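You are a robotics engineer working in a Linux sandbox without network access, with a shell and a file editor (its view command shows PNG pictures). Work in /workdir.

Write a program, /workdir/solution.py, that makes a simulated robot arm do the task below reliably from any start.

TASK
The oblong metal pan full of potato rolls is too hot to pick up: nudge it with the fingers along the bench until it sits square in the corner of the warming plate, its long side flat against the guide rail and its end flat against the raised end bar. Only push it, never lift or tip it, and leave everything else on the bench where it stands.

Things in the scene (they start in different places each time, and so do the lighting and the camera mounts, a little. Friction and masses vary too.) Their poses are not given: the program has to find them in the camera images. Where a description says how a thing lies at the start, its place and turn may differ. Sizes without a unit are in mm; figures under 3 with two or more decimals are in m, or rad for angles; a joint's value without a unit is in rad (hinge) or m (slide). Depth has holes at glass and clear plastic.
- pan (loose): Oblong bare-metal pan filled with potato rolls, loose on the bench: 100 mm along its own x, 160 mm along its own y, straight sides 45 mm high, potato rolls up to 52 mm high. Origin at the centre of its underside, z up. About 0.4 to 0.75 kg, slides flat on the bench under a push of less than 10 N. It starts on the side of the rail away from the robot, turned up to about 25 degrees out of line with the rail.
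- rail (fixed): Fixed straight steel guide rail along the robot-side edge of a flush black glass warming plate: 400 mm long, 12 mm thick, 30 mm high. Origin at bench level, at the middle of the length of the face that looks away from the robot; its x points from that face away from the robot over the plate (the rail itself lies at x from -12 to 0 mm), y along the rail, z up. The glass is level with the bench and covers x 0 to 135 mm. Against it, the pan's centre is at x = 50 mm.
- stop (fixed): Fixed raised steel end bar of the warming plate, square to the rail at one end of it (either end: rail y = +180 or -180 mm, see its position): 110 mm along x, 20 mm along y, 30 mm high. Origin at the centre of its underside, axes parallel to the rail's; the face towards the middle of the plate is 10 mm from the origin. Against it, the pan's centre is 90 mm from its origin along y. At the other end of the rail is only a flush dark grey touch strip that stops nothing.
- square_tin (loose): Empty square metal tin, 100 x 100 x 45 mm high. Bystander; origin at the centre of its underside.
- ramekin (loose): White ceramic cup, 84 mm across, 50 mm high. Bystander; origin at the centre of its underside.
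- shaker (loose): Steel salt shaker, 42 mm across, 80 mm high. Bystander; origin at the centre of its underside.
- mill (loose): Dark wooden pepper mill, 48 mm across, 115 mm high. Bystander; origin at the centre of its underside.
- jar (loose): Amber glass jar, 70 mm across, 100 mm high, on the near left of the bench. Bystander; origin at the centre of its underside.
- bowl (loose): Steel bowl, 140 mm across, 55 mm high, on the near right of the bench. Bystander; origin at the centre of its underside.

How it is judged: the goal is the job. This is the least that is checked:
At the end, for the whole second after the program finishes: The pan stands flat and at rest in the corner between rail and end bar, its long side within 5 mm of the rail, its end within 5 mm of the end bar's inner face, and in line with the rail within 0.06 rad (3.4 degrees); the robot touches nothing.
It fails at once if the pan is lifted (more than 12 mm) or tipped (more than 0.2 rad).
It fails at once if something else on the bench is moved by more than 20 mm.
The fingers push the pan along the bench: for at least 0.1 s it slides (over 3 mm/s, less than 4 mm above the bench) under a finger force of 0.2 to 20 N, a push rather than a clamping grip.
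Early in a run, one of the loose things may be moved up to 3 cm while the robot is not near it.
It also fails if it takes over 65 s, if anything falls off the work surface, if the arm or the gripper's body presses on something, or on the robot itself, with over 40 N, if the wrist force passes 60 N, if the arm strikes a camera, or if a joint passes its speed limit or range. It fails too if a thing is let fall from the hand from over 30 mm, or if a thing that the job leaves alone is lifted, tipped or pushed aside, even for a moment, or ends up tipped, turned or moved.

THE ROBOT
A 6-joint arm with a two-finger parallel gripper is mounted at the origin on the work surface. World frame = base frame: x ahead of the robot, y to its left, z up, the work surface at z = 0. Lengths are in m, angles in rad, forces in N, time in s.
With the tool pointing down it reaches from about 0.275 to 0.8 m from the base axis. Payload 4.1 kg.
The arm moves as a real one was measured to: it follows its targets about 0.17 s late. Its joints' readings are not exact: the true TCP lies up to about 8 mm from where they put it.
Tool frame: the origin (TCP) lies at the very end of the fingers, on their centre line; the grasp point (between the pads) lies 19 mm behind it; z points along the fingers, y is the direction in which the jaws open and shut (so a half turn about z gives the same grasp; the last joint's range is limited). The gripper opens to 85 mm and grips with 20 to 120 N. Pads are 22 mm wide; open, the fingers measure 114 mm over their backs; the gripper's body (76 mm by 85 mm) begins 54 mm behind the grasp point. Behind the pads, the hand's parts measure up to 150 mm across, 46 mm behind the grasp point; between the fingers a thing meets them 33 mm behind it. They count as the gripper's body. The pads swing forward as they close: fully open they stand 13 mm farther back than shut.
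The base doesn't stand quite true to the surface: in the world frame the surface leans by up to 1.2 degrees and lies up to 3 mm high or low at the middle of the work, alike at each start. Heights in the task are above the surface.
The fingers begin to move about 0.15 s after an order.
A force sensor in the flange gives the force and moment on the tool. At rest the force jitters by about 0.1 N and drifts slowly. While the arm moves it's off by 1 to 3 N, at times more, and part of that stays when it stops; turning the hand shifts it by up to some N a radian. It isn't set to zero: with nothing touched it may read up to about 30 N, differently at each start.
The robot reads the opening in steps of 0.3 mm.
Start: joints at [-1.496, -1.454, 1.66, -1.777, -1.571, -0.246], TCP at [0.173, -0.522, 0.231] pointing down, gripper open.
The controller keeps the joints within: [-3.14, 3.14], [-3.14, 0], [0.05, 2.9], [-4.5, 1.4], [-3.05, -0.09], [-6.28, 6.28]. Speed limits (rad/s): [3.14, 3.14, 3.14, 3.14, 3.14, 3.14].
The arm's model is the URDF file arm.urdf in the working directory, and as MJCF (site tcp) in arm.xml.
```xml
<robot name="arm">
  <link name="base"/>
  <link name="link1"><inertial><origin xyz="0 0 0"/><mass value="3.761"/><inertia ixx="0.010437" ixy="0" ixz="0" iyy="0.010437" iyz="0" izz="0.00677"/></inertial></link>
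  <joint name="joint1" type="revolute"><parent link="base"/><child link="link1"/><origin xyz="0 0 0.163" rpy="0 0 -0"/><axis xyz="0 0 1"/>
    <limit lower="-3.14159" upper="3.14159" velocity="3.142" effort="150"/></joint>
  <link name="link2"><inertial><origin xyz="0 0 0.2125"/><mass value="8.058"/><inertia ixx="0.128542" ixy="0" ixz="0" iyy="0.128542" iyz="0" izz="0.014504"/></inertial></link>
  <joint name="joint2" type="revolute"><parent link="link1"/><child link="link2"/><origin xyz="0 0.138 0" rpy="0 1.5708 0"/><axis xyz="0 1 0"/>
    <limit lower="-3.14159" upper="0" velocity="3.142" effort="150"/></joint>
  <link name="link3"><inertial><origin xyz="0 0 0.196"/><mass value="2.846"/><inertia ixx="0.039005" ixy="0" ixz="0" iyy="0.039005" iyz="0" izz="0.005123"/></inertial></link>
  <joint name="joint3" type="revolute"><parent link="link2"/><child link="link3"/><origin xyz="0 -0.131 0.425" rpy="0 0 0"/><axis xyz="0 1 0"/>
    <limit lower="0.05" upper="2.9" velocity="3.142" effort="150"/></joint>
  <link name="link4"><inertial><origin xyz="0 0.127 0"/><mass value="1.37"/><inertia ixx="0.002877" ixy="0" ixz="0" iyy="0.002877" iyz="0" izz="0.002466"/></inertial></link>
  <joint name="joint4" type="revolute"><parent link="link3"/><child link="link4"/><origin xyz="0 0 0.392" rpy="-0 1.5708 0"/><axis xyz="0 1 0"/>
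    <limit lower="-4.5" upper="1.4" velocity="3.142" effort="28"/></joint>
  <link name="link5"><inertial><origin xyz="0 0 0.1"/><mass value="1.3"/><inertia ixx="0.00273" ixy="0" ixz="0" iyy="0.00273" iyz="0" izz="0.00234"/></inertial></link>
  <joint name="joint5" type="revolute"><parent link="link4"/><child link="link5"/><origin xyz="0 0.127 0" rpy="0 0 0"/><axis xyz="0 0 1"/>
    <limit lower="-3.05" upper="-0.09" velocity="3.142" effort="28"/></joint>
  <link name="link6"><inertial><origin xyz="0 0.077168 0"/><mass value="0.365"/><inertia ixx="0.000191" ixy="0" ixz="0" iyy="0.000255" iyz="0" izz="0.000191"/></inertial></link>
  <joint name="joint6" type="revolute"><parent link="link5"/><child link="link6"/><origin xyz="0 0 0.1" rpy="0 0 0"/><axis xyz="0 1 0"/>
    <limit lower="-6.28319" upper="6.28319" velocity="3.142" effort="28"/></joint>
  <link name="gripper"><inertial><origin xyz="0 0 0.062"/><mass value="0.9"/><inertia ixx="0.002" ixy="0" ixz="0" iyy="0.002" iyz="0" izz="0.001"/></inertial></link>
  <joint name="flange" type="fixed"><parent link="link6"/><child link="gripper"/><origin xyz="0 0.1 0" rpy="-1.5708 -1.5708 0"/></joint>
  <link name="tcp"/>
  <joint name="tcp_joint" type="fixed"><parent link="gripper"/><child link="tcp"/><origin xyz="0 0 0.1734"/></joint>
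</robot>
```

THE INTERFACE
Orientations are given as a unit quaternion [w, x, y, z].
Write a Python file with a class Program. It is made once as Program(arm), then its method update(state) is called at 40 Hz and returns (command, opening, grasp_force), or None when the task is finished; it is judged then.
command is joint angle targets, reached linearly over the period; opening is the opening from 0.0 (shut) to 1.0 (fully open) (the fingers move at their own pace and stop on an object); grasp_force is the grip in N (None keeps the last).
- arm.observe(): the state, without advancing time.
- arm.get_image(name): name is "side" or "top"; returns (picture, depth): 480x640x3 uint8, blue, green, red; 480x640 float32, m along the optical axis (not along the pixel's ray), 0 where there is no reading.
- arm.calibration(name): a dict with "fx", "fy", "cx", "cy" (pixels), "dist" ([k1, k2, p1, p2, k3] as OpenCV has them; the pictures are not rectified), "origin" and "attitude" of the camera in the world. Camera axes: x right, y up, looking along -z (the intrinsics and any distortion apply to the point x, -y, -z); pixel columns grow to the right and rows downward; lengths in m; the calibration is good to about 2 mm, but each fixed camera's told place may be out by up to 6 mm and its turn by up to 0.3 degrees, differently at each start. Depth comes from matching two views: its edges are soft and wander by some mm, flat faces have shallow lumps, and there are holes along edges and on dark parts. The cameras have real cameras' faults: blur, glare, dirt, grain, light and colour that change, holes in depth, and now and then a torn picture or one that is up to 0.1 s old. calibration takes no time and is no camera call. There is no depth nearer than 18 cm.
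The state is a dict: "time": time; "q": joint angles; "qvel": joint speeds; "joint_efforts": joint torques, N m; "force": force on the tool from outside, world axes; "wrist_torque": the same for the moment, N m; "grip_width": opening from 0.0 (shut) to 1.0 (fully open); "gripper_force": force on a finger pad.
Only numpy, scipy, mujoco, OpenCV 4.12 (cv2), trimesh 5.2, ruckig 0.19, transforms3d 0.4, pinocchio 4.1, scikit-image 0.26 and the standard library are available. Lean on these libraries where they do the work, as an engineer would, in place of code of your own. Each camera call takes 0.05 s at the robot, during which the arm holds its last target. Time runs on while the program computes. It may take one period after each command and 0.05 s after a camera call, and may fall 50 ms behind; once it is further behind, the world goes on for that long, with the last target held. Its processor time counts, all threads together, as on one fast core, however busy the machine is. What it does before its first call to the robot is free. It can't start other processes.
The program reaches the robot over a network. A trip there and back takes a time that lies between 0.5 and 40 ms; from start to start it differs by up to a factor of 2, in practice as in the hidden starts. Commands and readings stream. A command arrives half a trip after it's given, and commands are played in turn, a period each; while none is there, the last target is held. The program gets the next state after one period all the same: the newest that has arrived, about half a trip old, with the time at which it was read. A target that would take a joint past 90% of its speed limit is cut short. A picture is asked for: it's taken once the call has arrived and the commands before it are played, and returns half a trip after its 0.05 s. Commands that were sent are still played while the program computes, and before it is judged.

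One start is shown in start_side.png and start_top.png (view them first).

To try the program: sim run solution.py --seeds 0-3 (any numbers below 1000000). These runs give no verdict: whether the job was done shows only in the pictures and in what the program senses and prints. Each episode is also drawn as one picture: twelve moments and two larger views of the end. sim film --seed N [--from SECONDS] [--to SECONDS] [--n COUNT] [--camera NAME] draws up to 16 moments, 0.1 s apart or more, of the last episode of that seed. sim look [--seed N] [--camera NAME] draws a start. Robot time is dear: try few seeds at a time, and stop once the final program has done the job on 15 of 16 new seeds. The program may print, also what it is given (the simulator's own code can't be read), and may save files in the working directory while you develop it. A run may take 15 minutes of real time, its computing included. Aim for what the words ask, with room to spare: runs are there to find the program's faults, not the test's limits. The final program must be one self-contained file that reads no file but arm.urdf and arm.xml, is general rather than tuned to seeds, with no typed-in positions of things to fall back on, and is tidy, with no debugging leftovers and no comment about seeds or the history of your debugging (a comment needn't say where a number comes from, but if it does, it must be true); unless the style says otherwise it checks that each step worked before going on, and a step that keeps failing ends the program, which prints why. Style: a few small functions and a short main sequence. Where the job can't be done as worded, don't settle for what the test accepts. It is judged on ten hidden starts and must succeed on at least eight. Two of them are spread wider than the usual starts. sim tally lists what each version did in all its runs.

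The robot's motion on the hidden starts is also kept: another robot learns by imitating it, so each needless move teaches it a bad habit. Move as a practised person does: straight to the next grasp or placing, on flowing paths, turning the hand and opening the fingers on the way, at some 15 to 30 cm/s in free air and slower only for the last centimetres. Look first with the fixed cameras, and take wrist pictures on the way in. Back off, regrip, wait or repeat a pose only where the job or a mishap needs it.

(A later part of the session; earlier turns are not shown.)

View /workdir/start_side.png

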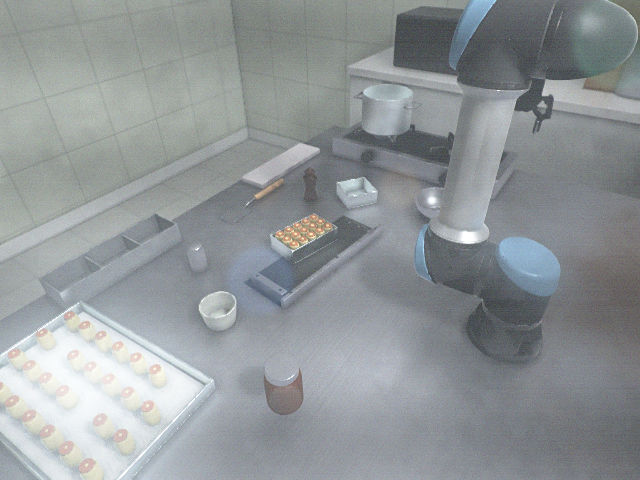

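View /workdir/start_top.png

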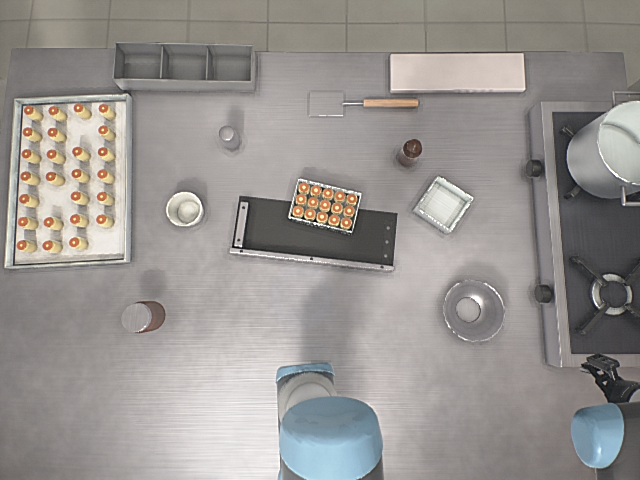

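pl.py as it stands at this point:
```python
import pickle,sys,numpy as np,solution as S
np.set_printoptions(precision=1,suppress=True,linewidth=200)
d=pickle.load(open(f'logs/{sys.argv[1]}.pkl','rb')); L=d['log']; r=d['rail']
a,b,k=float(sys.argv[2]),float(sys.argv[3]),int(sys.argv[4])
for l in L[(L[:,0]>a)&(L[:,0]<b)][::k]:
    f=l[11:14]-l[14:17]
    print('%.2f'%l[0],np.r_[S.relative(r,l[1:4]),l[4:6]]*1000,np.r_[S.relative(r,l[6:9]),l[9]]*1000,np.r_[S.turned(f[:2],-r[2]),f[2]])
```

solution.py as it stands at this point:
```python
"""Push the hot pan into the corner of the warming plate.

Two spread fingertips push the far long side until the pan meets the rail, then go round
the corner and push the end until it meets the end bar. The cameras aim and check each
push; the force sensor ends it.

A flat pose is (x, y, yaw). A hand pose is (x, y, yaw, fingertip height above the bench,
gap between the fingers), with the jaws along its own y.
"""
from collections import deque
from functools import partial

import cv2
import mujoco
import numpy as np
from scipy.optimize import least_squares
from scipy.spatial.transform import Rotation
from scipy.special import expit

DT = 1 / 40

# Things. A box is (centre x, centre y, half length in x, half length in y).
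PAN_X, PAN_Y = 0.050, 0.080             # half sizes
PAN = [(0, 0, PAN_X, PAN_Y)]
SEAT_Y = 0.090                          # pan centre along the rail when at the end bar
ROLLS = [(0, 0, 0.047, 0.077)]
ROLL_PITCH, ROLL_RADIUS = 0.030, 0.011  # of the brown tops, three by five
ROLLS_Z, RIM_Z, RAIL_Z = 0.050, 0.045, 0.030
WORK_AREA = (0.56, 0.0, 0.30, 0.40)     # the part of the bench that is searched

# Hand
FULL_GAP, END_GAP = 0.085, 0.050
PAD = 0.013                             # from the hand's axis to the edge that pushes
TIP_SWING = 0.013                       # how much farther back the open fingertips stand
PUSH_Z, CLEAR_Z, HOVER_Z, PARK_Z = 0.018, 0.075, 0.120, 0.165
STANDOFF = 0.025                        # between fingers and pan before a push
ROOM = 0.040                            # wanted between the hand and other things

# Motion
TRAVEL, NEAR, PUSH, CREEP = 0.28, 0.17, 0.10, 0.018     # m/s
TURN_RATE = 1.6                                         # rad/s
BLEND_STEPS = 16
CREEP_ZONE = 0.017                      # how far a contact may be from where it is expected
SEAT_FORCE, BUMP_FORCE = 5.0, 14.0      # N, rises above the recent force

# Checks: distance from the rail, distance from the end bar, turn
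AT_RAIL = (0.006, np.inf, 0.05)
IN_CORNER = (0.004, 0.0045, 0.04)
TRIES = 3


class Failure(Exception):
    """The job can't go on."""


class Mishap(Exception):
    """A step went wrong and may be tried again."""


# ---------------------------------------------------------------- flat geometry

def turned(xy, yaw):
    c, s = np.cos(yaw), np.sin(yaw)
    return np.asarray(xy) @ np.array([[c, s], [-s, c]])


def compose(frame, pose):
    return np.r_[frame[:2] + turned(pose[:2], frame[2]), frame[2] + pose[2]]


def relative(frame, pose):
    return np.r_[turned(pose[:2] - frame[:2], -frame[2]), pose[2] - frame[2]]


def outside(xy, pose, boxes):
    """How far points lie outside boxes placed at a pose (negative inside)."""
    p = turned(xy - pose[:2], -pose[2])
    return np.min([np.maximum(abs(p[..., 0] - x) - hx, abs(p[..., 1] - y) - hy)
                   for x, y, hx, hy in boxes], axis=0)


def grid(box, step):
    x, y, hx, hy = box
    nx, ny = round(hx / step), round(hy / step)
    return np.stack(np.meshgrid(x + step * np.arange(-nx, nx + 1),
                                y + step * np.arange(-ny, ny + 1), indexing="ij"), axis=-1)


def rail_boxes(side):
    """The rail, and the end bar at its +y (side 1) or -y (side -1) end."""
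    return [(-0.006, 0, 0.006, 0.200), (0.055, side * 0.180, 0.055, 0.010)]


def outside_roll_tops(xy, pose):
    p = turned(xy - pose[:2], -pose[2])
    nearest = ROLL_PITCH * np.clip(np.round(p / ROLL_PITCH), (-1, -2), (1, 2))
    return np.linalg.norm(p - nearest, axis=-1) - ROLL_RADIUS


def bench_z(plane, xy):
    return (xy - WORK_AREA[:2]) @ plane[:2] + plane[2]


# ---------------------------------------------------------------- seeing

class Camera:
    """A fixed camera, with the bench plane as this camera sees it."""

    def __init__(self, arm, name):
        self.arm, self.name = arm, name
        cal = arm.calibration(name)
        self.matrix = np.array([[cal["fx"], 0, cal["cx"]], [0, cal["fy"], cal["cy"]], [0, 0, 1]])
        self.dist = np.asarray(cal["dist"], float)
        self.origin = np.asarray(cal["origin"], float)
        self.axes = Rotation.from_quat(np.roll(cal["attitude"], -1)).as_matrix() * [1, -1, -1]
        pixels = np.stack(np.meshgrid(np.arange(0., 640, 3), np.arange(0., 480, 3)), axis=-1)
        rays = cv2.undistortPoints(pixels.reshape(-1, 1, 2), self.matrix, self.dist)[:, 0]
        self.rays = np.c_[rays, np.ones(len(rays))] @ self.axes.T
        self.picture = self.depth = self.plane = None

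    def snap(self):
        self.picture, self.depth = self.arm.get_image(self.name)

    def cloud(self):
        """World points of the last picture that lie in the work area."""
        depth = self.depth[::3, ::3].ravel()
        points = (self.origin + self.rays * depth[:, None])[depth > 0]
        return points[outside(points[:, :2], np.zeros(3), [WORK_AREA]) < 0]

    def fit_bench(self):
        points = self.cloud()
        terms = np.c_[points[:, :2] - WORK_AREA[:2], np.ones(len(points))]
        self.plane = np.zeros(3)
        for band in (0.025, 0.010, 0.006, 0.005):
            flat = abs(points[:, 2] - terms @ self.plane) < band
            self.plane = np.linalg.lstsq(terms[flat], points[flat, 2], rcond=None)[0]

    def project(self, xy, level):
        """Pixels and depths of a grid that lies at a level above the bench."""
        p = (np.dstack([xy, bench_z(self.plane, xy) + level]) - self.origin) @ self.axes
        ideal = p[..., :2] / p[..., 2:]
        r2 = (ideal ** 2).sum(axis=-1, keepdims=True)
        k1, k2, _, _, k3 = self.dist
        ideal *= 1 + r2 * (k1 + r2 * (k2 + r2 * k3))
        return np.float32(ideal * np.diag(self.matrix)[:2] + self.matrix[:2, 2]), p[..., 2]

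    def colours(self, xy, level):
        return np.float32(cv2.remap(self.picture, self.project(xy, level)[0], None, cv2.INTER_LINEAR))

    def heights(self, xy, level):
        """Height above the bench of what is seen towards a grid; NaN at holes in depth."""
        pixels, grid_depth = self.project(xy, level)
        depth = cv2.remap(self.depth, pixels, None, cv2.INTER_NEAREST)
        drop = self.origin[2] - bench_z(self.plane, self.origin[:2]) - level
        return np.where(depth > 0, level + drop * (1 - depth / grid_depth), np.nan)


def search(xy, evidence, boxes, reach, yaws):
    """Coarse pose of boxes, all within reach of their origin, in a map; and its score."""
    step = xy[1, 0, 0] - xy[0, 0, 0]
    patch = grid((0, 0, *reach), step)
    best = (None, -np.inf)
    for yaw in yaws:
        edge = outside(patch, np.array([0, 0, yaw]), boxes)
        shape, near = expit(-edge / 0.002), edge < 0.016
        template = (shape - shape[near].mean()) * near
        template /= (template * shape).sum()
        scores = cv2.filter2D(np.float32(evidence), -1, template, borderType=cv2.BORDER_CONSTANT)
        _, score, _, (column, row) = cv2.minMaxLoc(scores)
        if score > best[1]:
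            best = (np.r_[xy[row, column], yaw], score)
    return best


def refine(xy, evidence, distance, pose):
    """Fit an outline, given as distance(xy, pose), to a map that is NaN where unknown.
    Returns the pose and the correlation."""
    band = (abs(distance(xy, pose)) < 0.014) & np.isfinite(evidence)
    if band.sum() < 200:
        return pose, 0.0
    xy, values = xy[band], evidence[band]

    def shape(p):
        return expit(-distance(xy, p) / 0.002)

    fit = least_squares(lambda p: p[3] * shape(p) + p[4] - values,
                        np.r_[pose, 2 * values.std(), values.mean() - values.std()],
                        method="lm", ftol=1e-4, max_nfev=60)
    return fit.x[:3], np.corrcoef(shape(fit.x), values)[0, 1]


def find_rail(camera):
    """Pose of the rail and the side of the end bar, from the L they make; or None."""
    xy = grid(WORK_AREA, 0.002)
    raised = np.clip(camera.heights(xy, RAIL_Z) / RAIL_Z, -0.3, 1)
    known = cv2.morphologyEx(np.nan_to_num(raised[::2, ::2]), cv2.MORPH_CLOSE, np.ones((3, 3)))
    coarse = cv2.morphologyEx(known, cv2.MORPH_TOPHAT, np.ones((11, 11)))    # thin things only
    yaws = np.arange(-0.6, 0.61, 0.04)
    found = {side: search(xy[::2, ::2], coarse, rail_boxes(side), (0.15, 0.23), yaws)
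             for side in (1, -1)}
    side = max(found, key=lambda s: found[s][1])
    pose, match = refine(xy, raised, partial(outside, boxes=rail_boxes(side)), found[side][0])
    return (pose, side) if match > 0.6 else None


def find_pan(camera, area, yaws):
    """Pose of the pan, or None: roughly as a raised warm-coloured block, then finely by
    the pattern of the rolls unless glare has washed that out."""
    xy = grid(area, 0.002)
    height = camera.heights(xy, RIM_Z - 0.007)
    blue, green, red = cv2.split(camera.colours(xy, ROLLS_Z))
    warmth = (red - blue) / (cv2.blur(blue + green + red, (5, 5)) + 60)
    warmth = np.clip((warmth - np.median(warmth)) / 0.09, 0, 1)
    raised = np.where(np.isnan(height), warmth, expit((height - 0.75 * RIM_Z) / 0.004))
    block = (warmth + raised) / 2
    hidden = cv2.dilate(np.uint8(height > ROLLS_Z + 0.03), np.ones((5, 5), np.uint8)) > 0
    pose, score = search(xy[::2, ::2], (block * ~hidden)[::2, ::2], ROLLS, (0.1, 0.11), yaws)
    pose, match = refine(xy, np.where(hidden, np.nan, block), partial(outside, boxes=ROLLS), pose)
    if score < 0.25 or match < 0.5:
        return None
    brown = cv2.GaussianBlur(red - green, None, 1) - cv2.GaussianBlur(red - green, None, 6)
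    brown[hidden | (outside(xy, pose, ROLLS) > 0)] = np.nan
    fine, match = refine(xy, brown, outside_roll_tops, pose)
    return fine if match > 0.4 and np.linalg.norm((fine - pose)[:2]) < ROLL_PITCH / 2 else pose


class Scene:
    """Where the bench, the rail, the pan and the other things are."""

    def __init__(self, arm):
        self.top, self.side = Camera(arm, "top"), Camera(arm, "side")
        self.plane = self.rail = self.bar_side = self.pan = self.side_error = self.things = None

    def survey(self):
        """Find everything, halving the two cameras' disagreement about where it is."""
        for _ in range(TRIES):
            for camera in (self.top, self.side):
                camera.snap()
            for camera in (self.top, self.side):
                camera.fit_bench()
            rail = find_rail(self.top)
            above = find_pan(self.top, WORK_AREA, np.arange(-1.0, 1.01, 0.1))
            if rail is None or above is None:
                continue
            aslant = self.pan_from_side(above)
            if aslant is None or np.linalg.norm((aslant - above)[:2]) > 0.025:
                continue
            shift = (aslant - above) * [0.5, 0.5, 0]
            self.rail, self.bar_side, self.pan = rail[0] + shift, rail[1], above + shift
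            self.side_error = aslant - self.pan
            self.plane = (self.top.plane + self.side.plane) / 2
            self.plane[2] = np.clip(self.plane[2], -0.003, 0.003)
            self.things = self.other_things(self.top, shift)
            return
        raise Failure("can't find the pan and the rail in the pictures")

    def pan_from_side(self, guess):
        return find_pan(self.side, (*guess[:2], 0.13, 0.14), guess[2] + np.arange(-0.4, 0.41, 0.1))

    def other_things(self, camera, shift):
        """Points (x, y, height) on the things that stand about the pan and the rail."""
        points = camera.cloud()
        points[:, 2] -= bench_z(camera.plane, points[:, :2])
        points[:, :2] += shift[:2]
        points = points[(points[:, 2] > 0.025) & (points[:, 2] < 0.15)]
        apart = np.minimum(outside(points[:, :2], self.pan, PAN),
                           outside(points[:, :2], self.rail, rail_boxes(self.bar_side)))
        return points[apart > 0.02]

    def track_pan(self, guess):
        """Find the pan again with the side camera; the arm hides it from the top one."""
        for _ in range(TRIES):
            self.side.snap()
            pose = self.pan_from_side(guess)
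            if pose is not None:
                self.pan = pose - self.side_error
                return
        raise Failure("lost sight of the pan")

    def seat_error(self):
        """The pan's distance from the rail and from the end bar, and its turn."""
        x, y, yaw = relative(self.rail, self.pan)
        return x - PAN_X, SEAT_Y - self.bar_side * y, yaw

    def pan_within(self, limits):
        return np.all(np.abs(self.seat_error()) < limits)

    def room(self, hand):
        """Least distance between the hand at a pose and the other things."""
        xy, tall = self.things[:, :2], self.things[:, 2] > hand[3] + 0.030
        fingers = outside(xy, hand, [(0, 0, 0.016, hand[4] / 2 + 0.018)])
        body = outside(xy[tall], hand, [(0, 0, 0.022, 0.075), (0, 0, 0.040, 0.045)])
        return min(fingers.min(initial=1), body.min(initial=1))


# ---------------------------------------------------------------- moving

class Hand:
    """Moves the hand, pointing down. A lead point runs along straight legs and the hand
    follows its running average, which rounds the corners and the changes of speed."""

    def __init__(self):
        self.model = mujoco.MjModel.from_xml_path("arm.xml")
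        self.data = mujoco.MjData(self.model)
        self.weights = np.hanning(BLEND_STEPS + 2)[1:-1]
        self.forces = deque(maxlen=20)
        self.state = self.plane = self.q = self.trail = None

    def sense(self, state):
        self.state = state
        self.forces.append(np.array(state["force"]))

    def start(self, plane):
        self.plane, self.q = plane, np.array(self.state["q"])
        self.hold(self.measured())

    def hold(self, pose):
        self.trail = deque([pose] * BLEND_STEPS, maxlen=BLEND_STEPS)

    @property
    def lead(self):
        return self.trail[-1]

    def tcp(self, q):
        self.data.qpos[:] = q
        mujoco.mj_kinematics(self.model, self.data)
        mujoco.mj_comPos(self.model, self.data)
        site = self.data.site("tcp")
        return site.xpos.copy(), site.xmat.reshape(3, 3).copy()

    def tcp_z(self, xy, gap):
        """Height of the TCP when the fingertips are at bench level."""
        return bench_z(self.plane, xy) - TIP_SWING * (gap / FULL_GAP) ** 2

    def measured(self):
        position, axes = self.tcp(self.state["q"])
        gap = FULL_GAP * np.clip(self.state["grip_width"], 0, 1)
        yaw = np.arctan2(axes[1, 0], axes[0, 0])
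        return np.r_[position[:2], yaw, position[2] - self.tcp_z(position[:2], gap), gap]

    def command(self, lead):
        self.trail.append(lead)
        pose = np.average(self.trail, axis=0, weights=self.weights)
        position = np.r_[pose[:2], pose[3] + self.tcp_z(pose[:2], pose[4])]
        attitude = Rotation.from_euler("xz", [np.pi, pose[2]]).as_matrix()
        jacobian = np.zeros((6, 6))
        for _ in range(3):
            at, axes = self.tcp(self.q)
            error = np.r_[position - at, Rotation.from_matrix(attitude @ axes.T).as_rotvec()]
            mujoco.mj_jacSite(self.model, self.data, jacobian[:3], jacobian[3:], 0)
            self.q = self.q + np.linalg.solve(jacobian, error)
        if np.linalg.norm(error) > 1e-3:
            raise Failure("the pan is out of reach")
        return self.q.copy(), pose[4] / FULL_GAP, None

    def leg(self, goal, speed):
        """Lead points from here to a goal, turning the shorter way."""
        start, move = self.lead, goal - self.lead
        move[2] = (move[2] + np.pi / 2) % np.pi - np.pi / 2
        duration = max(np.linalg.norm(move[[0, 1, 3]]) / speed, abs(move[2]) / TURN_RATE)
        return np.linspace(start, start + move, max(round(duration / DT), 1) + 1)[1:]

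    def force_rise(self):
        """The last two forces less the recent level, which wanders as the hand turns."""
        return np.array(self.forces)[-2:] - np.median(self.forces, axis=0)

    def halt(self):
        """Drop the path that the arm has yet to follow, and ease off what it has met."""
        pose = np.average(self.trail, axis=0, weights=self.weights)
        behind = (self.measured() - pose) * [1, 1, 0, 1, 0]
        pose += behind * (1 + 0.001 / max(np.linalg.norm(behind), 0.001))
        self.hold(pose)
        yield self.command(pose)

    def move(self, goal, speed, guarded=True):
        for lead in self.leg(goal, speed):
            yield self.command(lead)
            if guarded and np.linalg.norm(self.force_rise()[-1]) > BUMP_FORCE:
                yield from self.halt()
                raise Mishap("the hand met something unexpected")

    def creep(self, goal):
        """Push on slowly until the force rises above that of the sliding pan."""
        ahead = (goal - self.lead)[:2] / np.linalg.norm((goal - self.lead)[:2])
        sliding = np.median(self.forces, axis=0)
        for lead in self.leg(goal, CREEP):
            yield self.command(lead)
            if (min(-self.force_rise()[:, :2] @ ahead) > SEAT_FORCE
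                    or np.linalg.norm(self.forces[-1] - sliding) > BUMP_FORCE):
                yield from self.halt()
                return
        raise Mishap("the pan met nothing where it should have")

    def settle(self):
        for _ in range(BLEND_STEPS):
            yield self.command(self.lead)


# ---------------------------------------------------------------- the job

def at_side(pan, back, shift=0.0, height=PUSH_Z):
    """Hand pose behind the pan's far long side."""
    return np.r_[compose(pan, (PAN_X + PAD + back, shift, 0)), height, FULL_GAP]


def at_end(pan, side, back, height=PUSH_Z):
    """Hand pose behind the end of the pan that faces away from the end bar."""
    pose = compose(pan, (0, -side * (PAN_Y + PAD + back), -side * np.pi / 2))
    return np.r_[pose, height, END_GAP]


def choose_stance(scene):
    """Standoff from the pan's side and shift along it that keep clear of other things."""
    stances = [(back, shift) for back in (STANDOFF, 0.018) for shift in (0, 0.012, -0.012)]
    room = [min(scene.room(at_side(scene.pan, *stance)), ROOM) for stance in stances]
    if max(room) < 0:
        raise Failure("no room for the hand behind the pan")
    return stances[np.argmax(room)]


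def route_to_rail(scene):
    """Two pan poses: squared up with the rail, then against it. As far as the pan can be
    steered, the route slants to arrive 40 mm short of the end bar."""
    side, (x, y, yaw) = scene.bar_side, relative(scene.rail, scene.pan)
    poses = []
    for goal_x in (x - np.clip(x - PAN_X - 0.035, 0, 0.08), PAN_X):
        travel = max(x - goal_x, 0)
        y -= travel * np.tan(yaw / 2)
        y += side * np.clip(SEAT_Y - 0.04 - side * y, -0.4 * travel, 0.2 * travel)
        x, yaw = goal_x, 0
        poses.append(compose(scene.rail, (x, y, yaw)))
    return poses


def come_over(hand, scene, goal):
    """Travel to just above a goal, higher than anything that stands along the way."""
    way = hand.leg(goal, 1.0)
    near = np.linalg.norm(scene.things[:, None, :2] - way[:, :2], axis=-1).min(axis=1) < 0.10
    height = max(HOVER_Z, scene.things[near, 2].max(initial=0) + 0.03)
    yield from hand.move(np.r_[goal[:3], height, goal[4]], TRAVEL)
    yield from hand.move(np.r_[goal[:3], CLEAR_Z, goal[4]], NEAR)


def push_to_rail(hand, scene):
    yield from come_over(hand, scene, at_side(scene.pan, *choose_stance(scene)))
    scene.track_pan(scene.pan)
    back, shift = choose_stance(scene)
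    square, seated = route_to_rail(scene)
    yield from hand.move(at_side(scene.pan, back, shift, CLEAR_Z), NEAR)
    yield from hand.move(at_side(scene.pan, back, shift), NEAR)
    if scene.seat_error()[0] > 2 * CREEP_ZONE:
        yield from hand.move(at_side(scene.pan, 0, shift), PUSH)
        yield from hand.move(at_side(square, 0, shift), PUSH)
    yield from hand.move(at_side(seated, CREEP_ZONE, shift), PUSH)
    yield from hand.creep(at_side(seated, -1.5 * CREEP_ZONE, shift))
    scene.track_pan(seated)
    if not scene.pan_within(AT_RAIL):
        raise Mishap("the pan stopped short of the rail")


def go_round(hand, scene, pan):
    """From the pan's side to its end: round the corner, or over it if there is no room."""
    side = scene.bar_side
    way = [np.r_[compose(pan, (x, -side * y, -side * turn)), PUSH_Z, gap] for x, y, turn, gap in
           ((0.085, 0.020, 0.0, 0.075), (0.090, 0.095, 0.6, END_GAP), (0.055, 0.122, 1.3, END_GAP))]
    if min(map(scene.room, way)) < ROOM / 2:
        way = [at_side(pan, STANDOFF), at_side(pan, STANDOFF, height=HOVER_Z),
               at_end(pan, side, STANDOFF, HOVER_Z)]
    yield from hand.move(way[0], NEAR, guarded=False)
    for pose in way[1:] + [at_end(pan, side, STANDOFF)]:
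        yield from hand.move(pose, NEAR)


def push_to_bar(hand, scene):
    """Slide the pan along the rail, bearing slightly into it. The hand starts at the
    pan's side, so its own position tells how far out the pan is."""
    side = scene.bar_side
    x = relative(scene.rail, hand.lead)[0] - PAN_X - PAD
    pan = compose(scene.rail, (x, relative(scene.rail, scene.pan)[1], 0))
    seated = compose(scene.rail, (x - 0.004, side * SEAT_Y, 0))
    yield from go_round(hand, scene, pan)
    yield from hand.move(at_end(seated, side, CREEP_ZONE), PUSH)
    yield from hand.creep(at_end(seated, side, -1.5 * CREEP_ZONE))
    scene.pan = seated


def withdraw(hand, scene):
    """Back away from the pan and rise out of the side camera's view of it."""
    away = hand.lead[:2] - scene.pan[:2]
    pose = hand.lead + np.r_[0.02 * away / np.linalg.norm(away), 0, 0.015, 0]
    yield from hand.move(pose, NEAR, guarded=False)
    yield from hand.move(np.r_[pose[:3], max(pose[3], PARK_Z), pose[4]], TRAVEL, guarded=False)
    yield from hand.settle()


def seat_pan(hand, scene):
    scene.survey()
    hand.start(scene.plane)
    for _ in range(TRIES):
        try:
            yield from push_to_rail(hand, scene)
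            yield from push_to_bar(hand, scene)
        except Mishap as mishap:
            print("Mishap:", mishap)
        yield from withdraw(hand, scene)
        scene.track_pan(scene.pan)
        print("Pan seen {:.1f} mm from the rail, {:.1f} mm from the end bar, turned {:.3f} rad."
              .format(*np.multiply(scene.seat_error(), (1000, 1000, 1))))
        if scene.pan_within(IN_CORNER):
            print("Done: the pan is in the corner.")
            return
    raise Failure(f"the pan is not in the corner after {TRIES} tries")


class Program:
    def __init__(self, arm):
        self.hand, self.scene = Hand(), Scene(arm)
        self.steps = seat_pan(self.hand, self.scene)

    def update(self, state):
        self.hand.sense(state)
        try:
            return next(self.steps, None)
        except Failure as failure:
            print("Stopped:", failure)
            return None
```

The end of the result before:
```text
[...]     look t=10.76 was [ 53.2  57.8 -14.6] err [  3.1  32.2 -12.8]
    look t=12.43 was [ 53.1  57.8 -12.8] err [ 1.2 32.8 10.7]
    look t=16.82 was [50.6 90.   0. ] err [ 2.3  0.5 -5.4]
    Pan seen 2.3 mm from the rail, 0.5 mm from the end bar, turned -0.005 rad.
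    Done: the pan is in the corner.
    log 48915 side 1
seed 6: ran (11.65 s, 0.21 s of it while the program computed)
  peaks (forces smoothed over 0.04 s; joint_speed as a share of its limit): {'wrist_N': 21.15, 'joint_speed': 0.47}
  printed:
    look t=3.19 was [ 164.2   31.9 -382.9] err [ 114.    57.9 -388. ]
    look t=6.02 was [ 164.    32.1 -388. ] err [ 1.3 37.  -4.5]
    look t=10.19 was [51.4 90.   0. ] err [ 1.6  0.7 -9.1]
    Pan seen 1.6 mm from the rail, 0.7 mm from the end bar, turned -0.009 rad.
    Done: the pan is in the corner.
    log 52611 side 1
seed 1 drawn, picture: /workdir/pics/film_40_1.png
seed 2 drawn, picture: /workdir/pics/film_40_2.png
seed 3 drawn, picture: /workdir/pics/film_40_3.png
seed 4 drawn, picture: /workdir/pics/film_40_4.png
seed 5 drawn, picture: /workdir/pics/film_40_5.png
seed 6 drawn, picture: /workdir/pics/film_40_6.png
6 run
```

```bash
cd /workdir; python3 pl.py 48915 6.0 9.0 1
```

View /workdir/pics/film_40_5.png

```text
6.03 [120.8  50.   -0.   18.   85. ] [117.1  50.   -0.   18. ] [-0.3  0.4 -0.2]
6.05 [120.3  50.   -0.   18.   85. ] [116.7  50.   -0.   18. ] [ 0.6  0.2 -0.3]
6.08 [119.8  50.   -0.   18.   85. ] [116.2  50.   -0.   18. ] [ 0.4 -0.1  0.2]
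6.10 [119.4  50.   -0.   18.   85. ] [115.8  50.   -0.   18. ] [-0.1  0.5 -0.1]
6.12 [118.9  50.   -0.   18.   85. ] [115.3  50.   -0.   18. ] [ 0.1  0.4 -0.3]
6.15 [118.5  50.   -0.   18.   85. ] [114.9  50.   -0.   18. ] [-0.1  0.2 -0.1]
6.17 [118.  50.  -0.  18.  85.] [114.4  50.   -0.   18. ] [ 0.1 -0.4 -0.2]
6.20 [117.6  50.   -0.   18.   85. ] [113.9  50.   -0.   18. ] [-0.6 -0.3 -0.3]
6.22 [117.1  50.   -0.1  18.   85. ] [113.5  50.   -0.   18. ] [-0.2 -0.  -0.2]
6.25 [116.8  50.    0.1  18.   85. ] [113.  50.  -0.  18.] [ 6.9  1.8 -2.3]
6.28 [116.6  50.1   0.2  18.2  85. ] [117.6  50.1  -0.   18.2] [ 8.1  2.7 -2.3]
6.30 [116.4  50.2   0.4  18.3  85. ] [117.6  50.1  -0.   18.2] [ 9.   2.3 -2.3]
6.39 [116.3  50.2   0.5  18.6  85. ] [117.7  50.1  -0.   18.2] [ 6.3  1.1 -2.5]
6.42 [116.4  50.2   0.4  18.5  85. ] [117.9  49.9  -0.   18.2] [ 3.2  1.  -2.5]
6.44 [116.5  50.2   0.2  18.3  85. ] [118.2  49.6  -0.   18.2] [0.5 0.5 0. ]
6.47 [116.6  50.1   0.1  18.2  85. ] [118.8  49.1  -0.   18.2] [-1.1 -0.1  0.7]
6.49 [116.8  50.1   0.   18.2  85. ] [119.6  48.3  -0.   18.2] [-1.  -0.1  0.9]
6.52 [117.   50.    0.   18.2  85. ] [120.8  47.1  -0.   18.2] [-1.   0.2  0.9]
6.54 [117.3  49.9  -0.   18.2  85. ] [122.4  45.7  -0.1  18.2] [-0.9  0.2  0.8]
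6.57 [117.6  49.8   0.   18.2  85. ] [124.3  43.8  -0.8  18.2] [-1.1  0.2  1. ]
6.59 [117.9  49.6   0.1  18.2  84.8] [126.4  41.6  -2.5  18.1] [-1.6  0.3  1.2]
6.62 [118.4  49.2   0.1  18.3  84.8] [128.7  39.1  -6.   18.1] [-1.3  0.3  0.4]
6.64 [119.1  48.6   0.1  18.3  84.6] [131.   36.3 -12.   18.1] [-1.   0.4  1.2]
6.67 [120.1  47.8   0.   18.3  84.3] [133.2  33.1 -21.2  18.1] [-0.1  0.6  1.5]
6.69 [121.2  46.7  -0.4  18.4  84. ] [135.2  29.8 -34.   18. ] [-1.5  0.8  1.4]
6.72 [122.6  45.4  -1.3  18.3  83.2] [136.9  26.3 -50.6  18. ] [-1.6 -0.3  1.5]
6.74 [124.2  43.7  -3.2  18.3  82.4] [138.2  22.6 -71.2  18. ] [-1.8 -1.1  0.9]
6.77 [125.9  41.8  -6.5  18.3  81.6] [139.3  18.7 -95.4  18. ] [-2.1 -0.7 -0.2]
6.79 [127.7  39.5 -11.4  18.3  80.6] [ 140.1   14.8 -122.7   18. ] [-1.2 -0.6 -0.5]
6.82 [129.6  37.1 -18.5  18.2  79.2] [ 140.7   10.8 -152.5   18. ] [-0.6  0.3 -0.1]
6.84 [131.4  34.3 -28.2  18.2  78.2] [ 141.1    6.7 -184.1   18. ] [ 0.6 -0.  -1.5]
6.87 [133.1  31.3 -40.7  18.1  76.8] [ 141.4    2.5 -216.8   18. ] [ 0.   2.1 -1.6]
6.89 [134.6  28.1 -56.   18.1  75.5] [ 141.7   -1.7 -250.    18. ] [ 0.2  1.2 -1.1]
6.92 [136.   24.7 -74.3  18.   73.9] [ 142.    -5.8 -283.3   18. ] [ 0.1  0.4 -0.7]
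6.94 [137.1  21.1 -95.3  18.   72.6] [ 142.3  -10.  -316.7   18. ] [ 0.1  1.5 -1.4]
6.97 [ 138.2   17.5 -118.7   18.    71.2] [ 142.6  -14.2 -350.    18. ] [ 0.2  0.4 -1.4]
6.99 [ 139.    13.7 -144.3   18.    69.9] [ 142.8  -18.3 -383.4   18. ] [ 0.4  1.4 -0.4]
7.02 [ 139.7    9.8 -171.6   17.9   68.3] [ 143.1  -22.4 -416.8   18. ] [ 1.6  0.1 -0.1]
7.04 [ 140.3    5.8 -200.3   17.9   67. ] [ 143.2  -26.4 -450.4   18. ] [1.3 1.1 0.8]
7.07 [ 140.9    1.8 -230.1   17.9   65.6] [ 143.3  -30.3 -484.3   18. ] [-0.5 -0.3  0.7]
7.09 [ 141.4   -2.3 -260.8   17.9   64.3] [ 143.1  -34.  -518.7   18. ] [-1.4 -0.3  1. ]
7.12 [ 141.8   -6.3 -292.1   17.9   63. ] [ 142.8  -37.5 -553.5   18. ] [-1.4 -1.3  0.5]
7.14 [ 142.1  -10.4 -324.    17.9   61.4] [ 142.2  -40.6 -589.    18. ] [-1.1  0.3  0.1]
7.17 [ 142.4  -14.5 -356.3   17.9   60. ] [ 141.4  -43.4 -625.1   18. ] [-1.5  1.5  1.4]
7.19 [ 142.7  -18.5 -389.2   17.9   58.7] [ 140.3  -46.  -661.9   18. ] [-0.4  1.7  1.8]
7.22 [ 142.8  -22.4 -422.4   17.9   57.4] [ 139.   -48.2 -699.2   18. ] [0.6 0.2 1.1]
7.24 [ 142.8  -26.2 -456.1   17.9   56. ] [ 137.4  -50.2 -737.1   18. ] [ 0.4 -0.   1.1]
7.27 [ 142.6  -29.8 -490.4   17.8   54.7] [ 135.7  -51.9 -775.4   18. ] [ 1.7 -0.7  1.2]
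7.29 [ 142.2  -33.2 -525.1   17.7   53.6] [ 133.9  -53.6 -814.    18. ] [ 0.8 -0.   0.7]
7.32 [ 141.7  -36.4 -560.3   17.8   52.8] [ 132.   -55.1 -852.8   18. ] [0.2 1.2 1.1]
7.34 [ 141.   -39.4 -596.1   17.8   52. ] [ 130.1  -56.7 -891.7   18. ] [-0.4  0.8  0.9]
7.37 [ 140.   -42.1 -632.3   17.8   51.2] [ 128.1  -58.2 -930.6   18. ] [1.7 1.3 0.3]
7.39 [ 138.9  -44.6 -669.1   17.8   50.7] [ 126.2  -59.7 -969.4   18. ] [ 2.7 -1.4 -0.4]
7.42 [ 137.6  -46.9 -706.3   17.8   50.4] [  124.2   -61.2 -1008.3    18. ] [0.  0.4 0.7]
7.44 [ 136.2  -49.  -743.8   17.8   50.1] [  122.3   -62.6 -1047.2    18. ] [0.9 0.6 0.5]
7.47 [ 134.6  -51.  -781.7   17.9   50.1] [  120.3   -64.1 -1085.7    18. ] [ 2.3  0.5 -0.4]
7.49 [ 133.   -52.9 -819.7   17.9   50.1] [  118.2   -65.5 -1123.6    18. ] [ 2.9  2.1 -0.4]
7.52 [ 131.3  -54.6 -857.9   17.9   49.9] [  116.    -66.8 -1160.6    18. ] [ 0.7  2.1 -0. ]
7.54 [ 129.5  -56.3 -896.3   17.9   49.9] [  113.7   -68.  -1196.3    18. ] [-0.1  0.4  0.3]
7.57 [ 127.6  -57.9 -934.7   17.9   49.9] [  111.1   -69.  -1230.2    18. ] [ 1.   0.9 -0.5]
7.59 [ 125.8  -59.5 -973.1   18.    49.9] [  108.3   -69.8 -1262.2    18. ] [ 1.7  0.4 -1. ]
7.62 [  123.8   -61.1 -1011.2    18.     49.9] [  105.2   -70.4 -1292.     18. ] [ 1.  -0.4 -1.4]
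7.64 [  121.8   -62.5 -1048.9    18.     49.9] [  101.8   -70.8 -1319.8    18. ] [ 1.2  1.  -1. ]
7.67 [  119.7   -63.9 -1085.9    18.     49.9] [   98.2   -71.  -1345.6    18. ] [-0.6  1.2 -1. ]
7.69 [  117.4   -65.2 -1122.1    18.     49.9] [   94.4   -71.  -1369.6    18. ] [ 0.2  0.8 -0.7]
7.72 [  115.1   -66.4 -1157.     18.     49.9] [   90.4   -70.9 -1392.4    18. ] [ 1.7  1.4 -0.4]
7.74 [  112.5   -67.4 -1190.7    18.     49.9] [   86.3   -70.7 -1414.1    18. ] [ 1.3  1.8 -1.1]
7.77 [  109.7   -68.2 -1222.8    18.     49.9] [   82.1   -70.4 -1435.2    18. ] [ 2.4  1.9 -0.2]
7.79 [  106.7   -68.9 -1253.4    18.     49.9] [   78.    -70.  -1455.7    18. ] [1.4 1.2 1.2]
7.82 [  103.5   -69.5 -1282.4    18.     49.9] [   74.    -69.6 -1475.5    18. ] [ 0.6  0.3 -1.2]
7.84 [  100.2   -69.8 -1309.9    18.     49.9] [   70.2   -69.1 -1494.1    18. ] [ 0.4 -0.5 -0.5]
7.87 [   96.6   -70.  -1336.     18.     49.9] [   66.7   -68.4 -1511.2    18. ] [ 1.  -0.2 -0.2]
7.89 [   92.9   -70.1 -1361.     18.     49.9] [   63.5   -67.4 -1526.3    18. ] [ 2.4  1.  -0.1]
7.92 [   89.2   -70.1 -1384.8    18.     49.9] [   60.8   -66.3 -1539.2    18. ] [ 3.   0.5 -0.4]
7.94 [   85.3   -70.  -1407.5    18.     49.9] [   58.6   -64.8 -1549.6    18. ] [ 2.5  0.7 -0.8]
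7.97 [   81.6   -69.7 -1429.1    18.     49.9] [   56.9   -63.2 -1557.6    18. ] [1.9 1.3 0.4]
7.99 [   77.9   -69.3 -1449.4    18.     49.9] [   55.6   -61.2 -1563.3    18. ] [ 1.5  0.4 -0.3]
8.02 [   74.3   -68.8 -1468.2    18.1    49.9] [   54.6   -59.1 -1567.     18. ] [ 1.2  2.  -0.1]
8.04 [   71.    -68.1 -1485.4    18.     49.9] [   54.    -56.8 -1569.2    18. ] [ 0.9  1.9 -0. ]
8.07 [   68.    -67.1 -1500.8    18.     49.9] [   53.6   -54.3 -1570.3    18. ] [ 1.  -0.1  0.5]
8.09 [   65.3   -66.  -1514.3    18.1    49.9] [   53.3   -51.8 -1570.7    18. ] [ 0.3 -0.5  0.9]
8.12 [   63.    -64.7 -1526.     18.     49.9] [   53.1   -49.3 -1570.8    18. ] [ 0.  -1.4 -0.3]
8.14 [   61.    -63.2 -1535.7    18.     49.9] [   52.8   -46.7 -1570.8    18. ] [ 0.3 -0.4 -0.2]
8.17 [   59.3   -61.5 -1543.7    18.1    49.9] [   52.6   -44.2 -1570.8    18. ] [-1.  -0.6  0.7]
8.19 [   57.9   -59.7 -1550.     18.1    49.9] [   52.4   -41.7 -1570.8    18. ] [-0.1 -0.  -0. ]
8.22 [   56.8   -57.6 -1555.     18.     49.9] [   52.2   -39.1 -1570.8    18. ] [-0.7 -0.3 -1. ]
8.24 [   55.9   -55.5 -1558.9    18.     49.9] [   52.    -36.6 -1570.8    18. ] [-0.3  0.7 -0.4]
8.27 [   55.1   -53.3 -1561.8    18.     49.9] [   51.8   -34.1 -1570.8    18. ] [-0.1  1.  -0.3]
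8.29 [   54.5   -50.9 -1564.     18.     49.9] [   51.6   -31.6 -1570.8    18. ] [0.1 0.7 0.4]
8.32 [   54.1   -48.6 -1565.7    18.1    49.9] [   51.4   -29.3 -1570.8    18. ] [-0.   0.   0.6]
8.34 [   53.6   -46.2 -1567.     18.1    49.9] [   51.2   -27.1 -1570.8    18. ] [-0.6  0.9  0.4]
8.37 [   53.2   -43.7 -1568.     18.     49.9] [   51.1   -25.2 -1570.8    18. ] [ 0.3 -0.1  0.3]
8.39 [   52.9   -41.3 -1568.7    18.     49.9] [   53.    -42.3 -1570.8    18. ] [  2.2 -14.1  -1.8]
8.42 [   52.6   -39.  -1569.3    18.1    49.9] [   53.    -42.3 -1570.8    18. ] [-0.3  1.  -0.8]
8.44 [   52.4   -36.6 -1569.7    18.     49.9] [   53.    -42.4 -1570.8    18.1] [ 1.  -1.8  0. ]
8.47 [   52.2   -34.8 -1569.7    18.     49.9] [   53.    -42.6 -1570.8    18.2] [-0.   5.   0.7]
8.49 [   52.1   -34.6 -1569.4    18.     49.9] [   53.    -42.9 -1570.8    18.5] [-0.3  2.4  0.1]
8.52 [   52.2   -35.4 -1569.4    18.     49.9] [   53.    -43.5 -1570.8    18.9] [-0.7  1.3  0. ]
8.54 [   52.4   -36.5 -1569.6    18.     49.9] [   53.    -44.4 -1570.8    19.6] [-0.1  1.4  0.3]
8.57 [   52.5   -37.7 -1569.9    18.1    49.9] [   53.1   -45.7 -1570.8    20.6] [ 0.6  0.9 -0.1]
8.59 [   52.6   -38.9 -1570.2    18.1    49.9] [   53.1   -47.3 -1570.8    21.9] [-0.   0.9  0.3]
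8.62 [   52.7   -39.9 -1570.4    18.2    49.9] [   53.1   -49.2 -1570.8    23.7] [-0.4  0.8  0. ]
8.64 [   52.7   -40.9 -1570.6    18.5    49.9] [   53.2   -51.3 -1570.8    26. ] [ 0.1  0.2 -0. ]
8.67 [   52.8   -41.9 -1570.6    18.8    49.9] [   53.2   -53.4 -1570.8    28.8] [ 0.7  0.1 -0.2]
8.69 [   52.8   -42.9 -1570.7    19.3    49.9] [   53.2   -55.5 -1570.8    32.3] [ 0.5 -0.8 -0.9]
8.72 [   52.9   -44.1 -1570.6    20.1    49.9] [   53.3   -57.3 -1570.8    36.4] [ 1.1 -0.5 -0.3]
8.74 [   52.9   -45.5 -1570.6    21.1    49.9] [   53.3   -58.9 -1570.8    41. ] [ 0.8 -0.1 -0.5]
8.77 [   52.9   -47.  -1570.6    22.4    49.9] [   53.3   -60.2 -1570.8    46.3] [ 0.5  0.2 -0.4]
8.79 [   52.9   -48.6 -1570.6    24.2    49.9] [   53.3   -61.1 -1570.8    52. ] [ 0.4 -0.2 -0.2]
8.82 [   52.9   -50.3 -1570.7    26.3    49.9] [   53.3   -61.7 -1570.8    58.1] [-0.8 -0.2 -0.2]
8.84 [   53.    -52.  -1570.7    29.     49.9] [   53.3   -62.1 -1570.8    64.6] [-0.3 -0.1 -0.6]
8.87 [   53.    -53.7 -1570.8    32.2    49.9] [   53.3   -62.3 -1570.8    71.3] [ 0.2 -1.  -0.2]
8.89 [   53.1   -55.3 -1570.8    35.8    49.9] [   53.3   -62.3 -1570.8    78.2] [-0.3 -0.6  0. ]
8.92 [   53.2   -56.7 -1570.9    40.     49.9] [   53.3   -62.3 -1570.8    85.1] [-0.4 -0.5 -0.6]
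8.94 [   53.2   -57.9 -1571.     44.6    49.9] [   53.3   -62.3 -1570.8    92.1] [-0.   0.   0.8]
8.97 [   53.3   -58.9 -1571.     49.7    49.9] [   53.3   -62.3 -1570.8    99. ] [-0.1 -0.7  0. ]
8.99 [   53.4   -59.8 -1571.     55.2    49.9] [   53.3   -62.3 -1570.8   106. ] [-1.3 -1.8  0.2]
```

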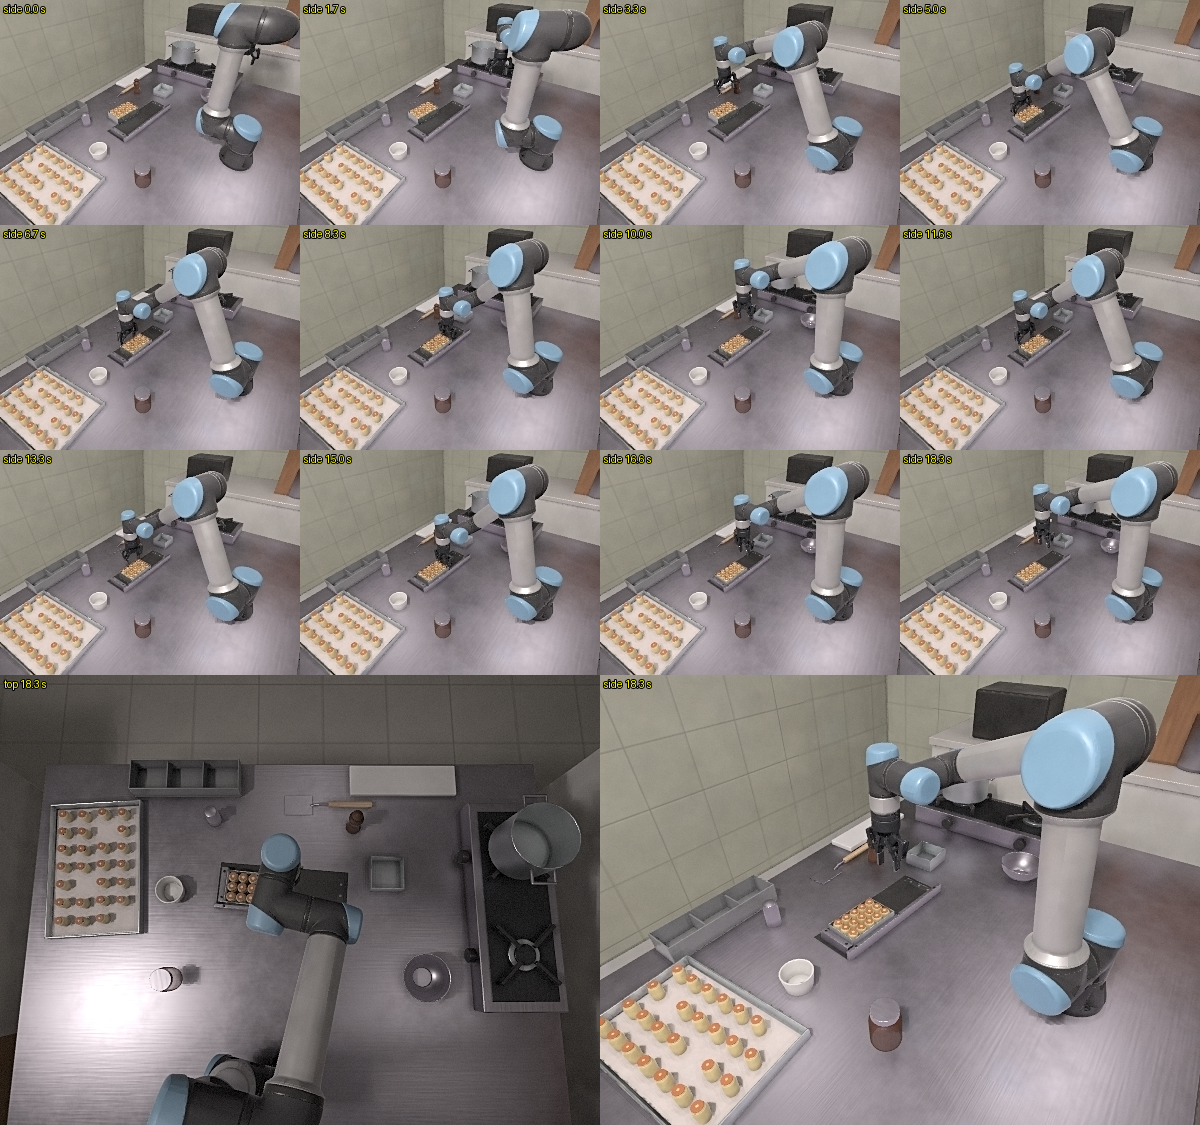

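```bash
cd /workdir; python3 - <<'E'
s=open('solution.py').read()
def rep(a,b):
    global s
    assert s.count(a)==1,a
    s=s.replace(a,b)
def between(a,b,new):
    global s
    i=s.index(a); j=s.index(b,i) if b else len(s)
    s=s[:i]+new+s[j:]
rep("TRAVEL, NEAR, PUSH, CREEP = 0.28, 0.17, 0.10, 0.018     # m/s\nTURN_RATE = 1.6                                         # rad/s",
    "TRAVEL, NEAR, PUSH, TOUCH, CREEP = 0.28, 0.17, 0.10, 0.06, 0.018    # m/s\nTURN_RATE = 1.6                         # rad/s")
rep("SEAT_FORCE, BUMP_FORCE = 5.0, 14.0 ","SEAT_FORCE, BUMP_FORCE = 5.5, 14.0 ")
rep("IN_CORNER = (0.004, 0.0045, 0.04)","IN_CORNER = (0.0035, 0.0045, 0.04)")
between("    def force_rise(","    def halt",'''    def force_rise(self, level=None):
        """How far the force has stayed from a level for two readings, which a mere tap
        doesn't last. The sensor's zero wanders, so the default is its recent level."""
        level = np.median(self.forces, axis=0) if level is None else level
        return np.linalg.norm(np.array(self.forces)[-2:] - level, axis=1).min()

''')
rep("np.linalg.norm(self.force_rise()[-1]) > BUMP_FORCE","self.force_rise() > BUMP_FORCE")
between("    def creep(","    def settle",'''    def push_home(self, goal, ahead):
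        """Push towards a goal, creeping over the last stretch, until the pan is stopped."""
        zone = np.r_[CREEP_ZONE * ahead, 0, 0, 0]
        if (goal - zone - self.lead)[:2] @ ahead > 0:
            yield from self.move(goal - zone, PUSH)
        level = np.median(self.forces, axis=0)
        for lead in self.leg(goal + 1.5 * zone, CREEP):
            yield self.command(lead)
            due = (goal - self.measured())[:2] @ ahead < CREEP_ZONE
            if (due and self.force_rise() > SEAT_FORCE) or self.force_rise(level) > BUMP_FORCE:
                yield from self.halt()
                return
        raise Mishap("the pan met nothing where it should have")

''')
between("    if scene.seat_error()[0] > 2","def go_round",'''    if scene.seat_error()[0] > 2 * CREEP_ZONE:
        yield from hand.move(at_side(scene.pan, 0.01, shift), PUSH)
        yield from hand.move(at_side(scene.pan, 0, shift), TOUCH)
        yield from hand.move(at_side(square, 0, shift), PUSH)
    yield from hand.push_home(at_side(seated, 0, shift), turned((-1, 0), scene.rail[2]))
    scene.track_pan(seated)
    if not scene.pan_within(AT_RAIL):
        raise Mishap("the pan stopped short of the rail")
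    # The pan now marks the rail's face more exactly than the depth picture did.
    scene.rail = compose(scene.rail, (scene.seat_error()[0], 0, 0))


''')
rep('''    yield from hand.move(at_end(seated, side, CREEP_ZONE), PUSH)
    yield from hand.creep(at_end(seated, side, -1.5 * CREEP_ZONE))
''','''    if scene.seat_error()[1] > 1.5 * CREEP_ZONE:
        yield from hand.move(at_end(pan, side, 0.01), PUSH)
        yield from hand.move(at_end(pan, side, -0.005), TOUCH)
    yield from hand.push_home(at_end(seated, side, 0), turned((0, side), scene.rail[2]))
''')
open('solution.py','w').write(s)
E
cat solution.py tail.py > dev.py; rm logs/*; sim run dev.py --seeds 7-18 | grep -v drawn
```

```text
seed 7: ran (12.45 s, 0.21 s of it while the program computed)
  peaks (forces smoothed over 0.04 s; joint_speed as a share of its limit): {'wrist_N': 20.48, 'joint_speed': 0.46}
  printed:
    look t=3.26 was [137.6  -1.  414.3] err [ 87.5  89.1 412.6]
    look t=6.03 was [137.5  -0.9 412.6] err [ 1.1 59.5 -1. ]
    look t=11.02 was [ 49.9 -90.    0. ] err [-0.2 -0.5 -2.9]
    Pan seen -0.2 mm from the rail, -0.5 mm from the end bar, turned -0.003 rad.
    Done: the pan is in the corner.
    log 49388 side -1
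seed 8: ran (12.05 s, 0.21 s of it while the program computed)
  peaks (forces smoothed over 0.04 s; joint_speed as a share of its limit): {'wrist_N': 19.1, 'joint_speed': 0.46}
  printed:
    look t=3.43 was [ 124.7   32.7 -202.7] err [  74.6   57.2 -202.8]
    look t=5.85 was [ 124.6   32.8 -202.8] err [ 1.3 38.9 -4.8]
    look t=10.61 was [51.2 90.   0. ] err [ 0.4 -0.  -6.7]
    Pan seen 0.4 mm from the rail, -0.0 mm from the end bar, turned -0.007 rad.
    Done: the pan is in the corner.
    log 45128 side 1
seed 9: ran (12.19 s, 0.2 s of it while the program computed)
  peaks (forces smoothed over 0.04 s; joint_speed as a share of its limit): {'wrist_N': 18.7, 'joint_speed': 0.44}
  printed:
    look t=3.48 was [ 158.2   46.7 -167.2] err [ 108.1   43.2 -167.5]
    look t=6.50 was [ 158.1   46.8 -167.5] err [  2.   40.1 -12.6]
    look t=10.74 was [44.5 90.   0. ] err [  0.2   1.1 -11.6]
    Pan seen 0.2 mm from the rail, 1.1 mm from the end bar, turned -0.012 rad.
    Done: the pan is in the corner.
    log 47248 side 1
seed 10: ran (12.93 s, 0.21 s of it while the program computed)
  peaks (forces smoothed over 0.04 s; joint_speed as a share of its limit): {'wrist_N': 22.17, 'joint_speed': 0.45}
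  printed:
    look t=3.09 was [ 152.8   32.8 -297.8] err [ 102.6  122.9 -298.4]
    look t=5.84 was [ 152.6   32.9 -298.4] err [  1.1 114.8  -2.8]
    look t=11.47 was [ 50.6 -90.    0. ] err [ 0.1  0.3 -0. ]
    Pan seen 0.1 mm from the rail, 0.3 mm from the end bar, turned -0.000 rad.
    Done: the pan is in the corner.
    log 46519 side -1
seed 11: ran (12.27 s, 0.22 s of it while the program computed)
  peaks (forces smoothed over 0.04 s; joint_speed as a share of its limit): {'wrist_N': 20.71, 'joint_speed': 0.44}
  printed:
    look t=3.01 was [131.3 -34.1 145.5] err [ 81.2 124.  144.9]
    look t=5.54 was [131.2 -34.  144.9] err [  3.1 112.8   1.2]
    look t=10.82 was [48.2 90.   0. ] err [-0.  -0.9 -6.5]
    Pan seen -0.0 mm from the rail, -0.9 mm from the end bar, turned -0.007 rad.
    Done: the pan is in the corner.
    log 46765 side 1
seed 12: ran (12.43 s, 0.21 s of it while the program computed)
  peaks (forces smoothed over 0.04 s; joint_speed as a share of its limit): {'wrist_N': 20.87, 'joint_speed': 0.45}
  printed:
    look t=3.24 was [127.8  -9.2 -35.3] err [ 77.8  80.8 -34.3]
    look t=5.89 was [127.8  -9.2 -34.3] err [ 0.6 66.3 -9.8]
    look t=10.97 was [ 48.3 -90.    0. ] err [-0.6 -0.5 -6.3]
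    Pan seen -0.6 mm from the rail, -0.5 mm from the end bar, turned -0.006 rad.
    Done: the pan is in the corner.
    log 44829 side -1
seed 13: ran (12.97 s, 0.21 s of it while the program computed)
  peaks (forces smoothed over 0.04 s; joint_speed as a share of its limit): {'wrist_N': 16.36, 'joint_speed': 0.45}
  printed:
    look t=3.52 was [136.   32.2  17. ] err [ 86.  122.3  16.3]
    look t=6.31 was [136.   32.3  16.3] err [ -0.7 105.4   1.3]
    look t=11.53 was [ 48. -90.   0.] err [ 0.4 -0.1  0.3]
    Pan seen 0.4 mm from the rail, -0.1 mm from the end bar, turned 0.000 rad.
    Done: the pan is in the corner.
    log 50209 side -1
seed 14: ran (12.23 s, 0.2 s of it while the program computed)
  peaks (forces smoothed over 0.04 s; joint_speed as a share of its limit): {'wrist_N': 18.35, 'joint_speed': 0.43}
  printed:
    look t=2.92 was [ 151.4   -9.8 -218.4] err [ 101.3   99.2 -217. ]
    look t=6.08 was [ 151.3   -9.2 -217. ] err [-1.  73.7  9.1]
    look t=10.80 was [45.3 90.   0. ] err [ 0.7  1.4 -3.4]
    Pan seen 0.7 mm from the rail, 1.4 mm from the end bar, turned -0.003 rad.
    Done: the pan is in the corner.
    log 43050 side 1
seed 15: ran (12.92 s, 0.2 s of it while the program computed)
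  peaks (forces smoothed over 0.04 s; joint_speed as a share of its limit): {'wrist_N': 18.86, 'joint_speed': 0.43}
  printed:
    look t=2.93 was [161.  -46.2 -98. ] err [110.8 136.  -92.7]
    look t=5.97 was [160.8 -46.  -92.7] err [ -0.7 111.1  -1.9]
    look t=11.47 was [48.8 90.   0. ] err [ 1.1 -3.1 -5.2]
    Pan seen 1.1 mm from the rail, -3.1 mm from the end bar, turned -0.005 rad.
    Done: the pan is in the corner.
    log 42777 side 1
seed 16: ran (12.72 s, 0.21 s of it while the program computed)
  peaks (forces smoothed over 0.04 s; joint_speed as a share of its limit): {'wrist_N': 19.62, 'joint_speed': 0.45}
  printed:
    look t=3.33 was [150.3  44.3 142.6] err [100.2 134.4 142. ]
    look t=6.13 was [150.2  44.4 142. ] err [  1.7 110.3  -7.3]
    look t=11.26 was [ 49. -90.   0.] err [ 0.2 -2.4  5.1]
    Pan seen 0.2 mm from the rail, -2.4 mm from the end bar, turned 0.005 rad.
    Done: the pan is in the corner.
    log 46412 side -1
seed 17: ran (11.87 s, 0.2 s of it while the program computed)
  peaks (forces smoothed over 0.04 s; joint_speed as a share of its limit): {'wrist_N': 19.42, 'joint_speed': 0.44}
  printed:
    look t=3.30 was [164.4  33.8  55.4] err [114.2  56.1  55.2]
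    look t=5.94 was [164.2  33.9  55.2] err [ 0.2 40.8 -3.4]
    look t=10.43 was [54.4 90.   0. ] err [  0.5  -0.1 -10.4]
    Pan seen 0.5 mm from the rail, -0.1 mm from the end bar, turned -0.010 rad.
    Done: the pan is in the corner.
    log 43394 side 1
seed 18: ran (12.06 s, 0.19 s of it while the program computed)
  peaks (forces smoothed over 0.04 s; joint_speed as a share of its limit): {'wrist_N': 17.89, 'joint_speed': 0.46}
  printed:
    look t=3.29 was [158.2  43.7 196.1] err [108.2  46.4 195.7]
    look t=6.28 was [158.2  43.6 195.7] err [-1.3 40.8 -5.7]
    look t=10.62 was [48.3 90.   0. ] err [  0.6   1.6 -10.1]
    Pan seen 0.6 mm from the rail, 1.6 mm from the end bar, turned -0.010 rad.
    Done: the pan is in the corner.
    log 48471 side 1
12 run
```

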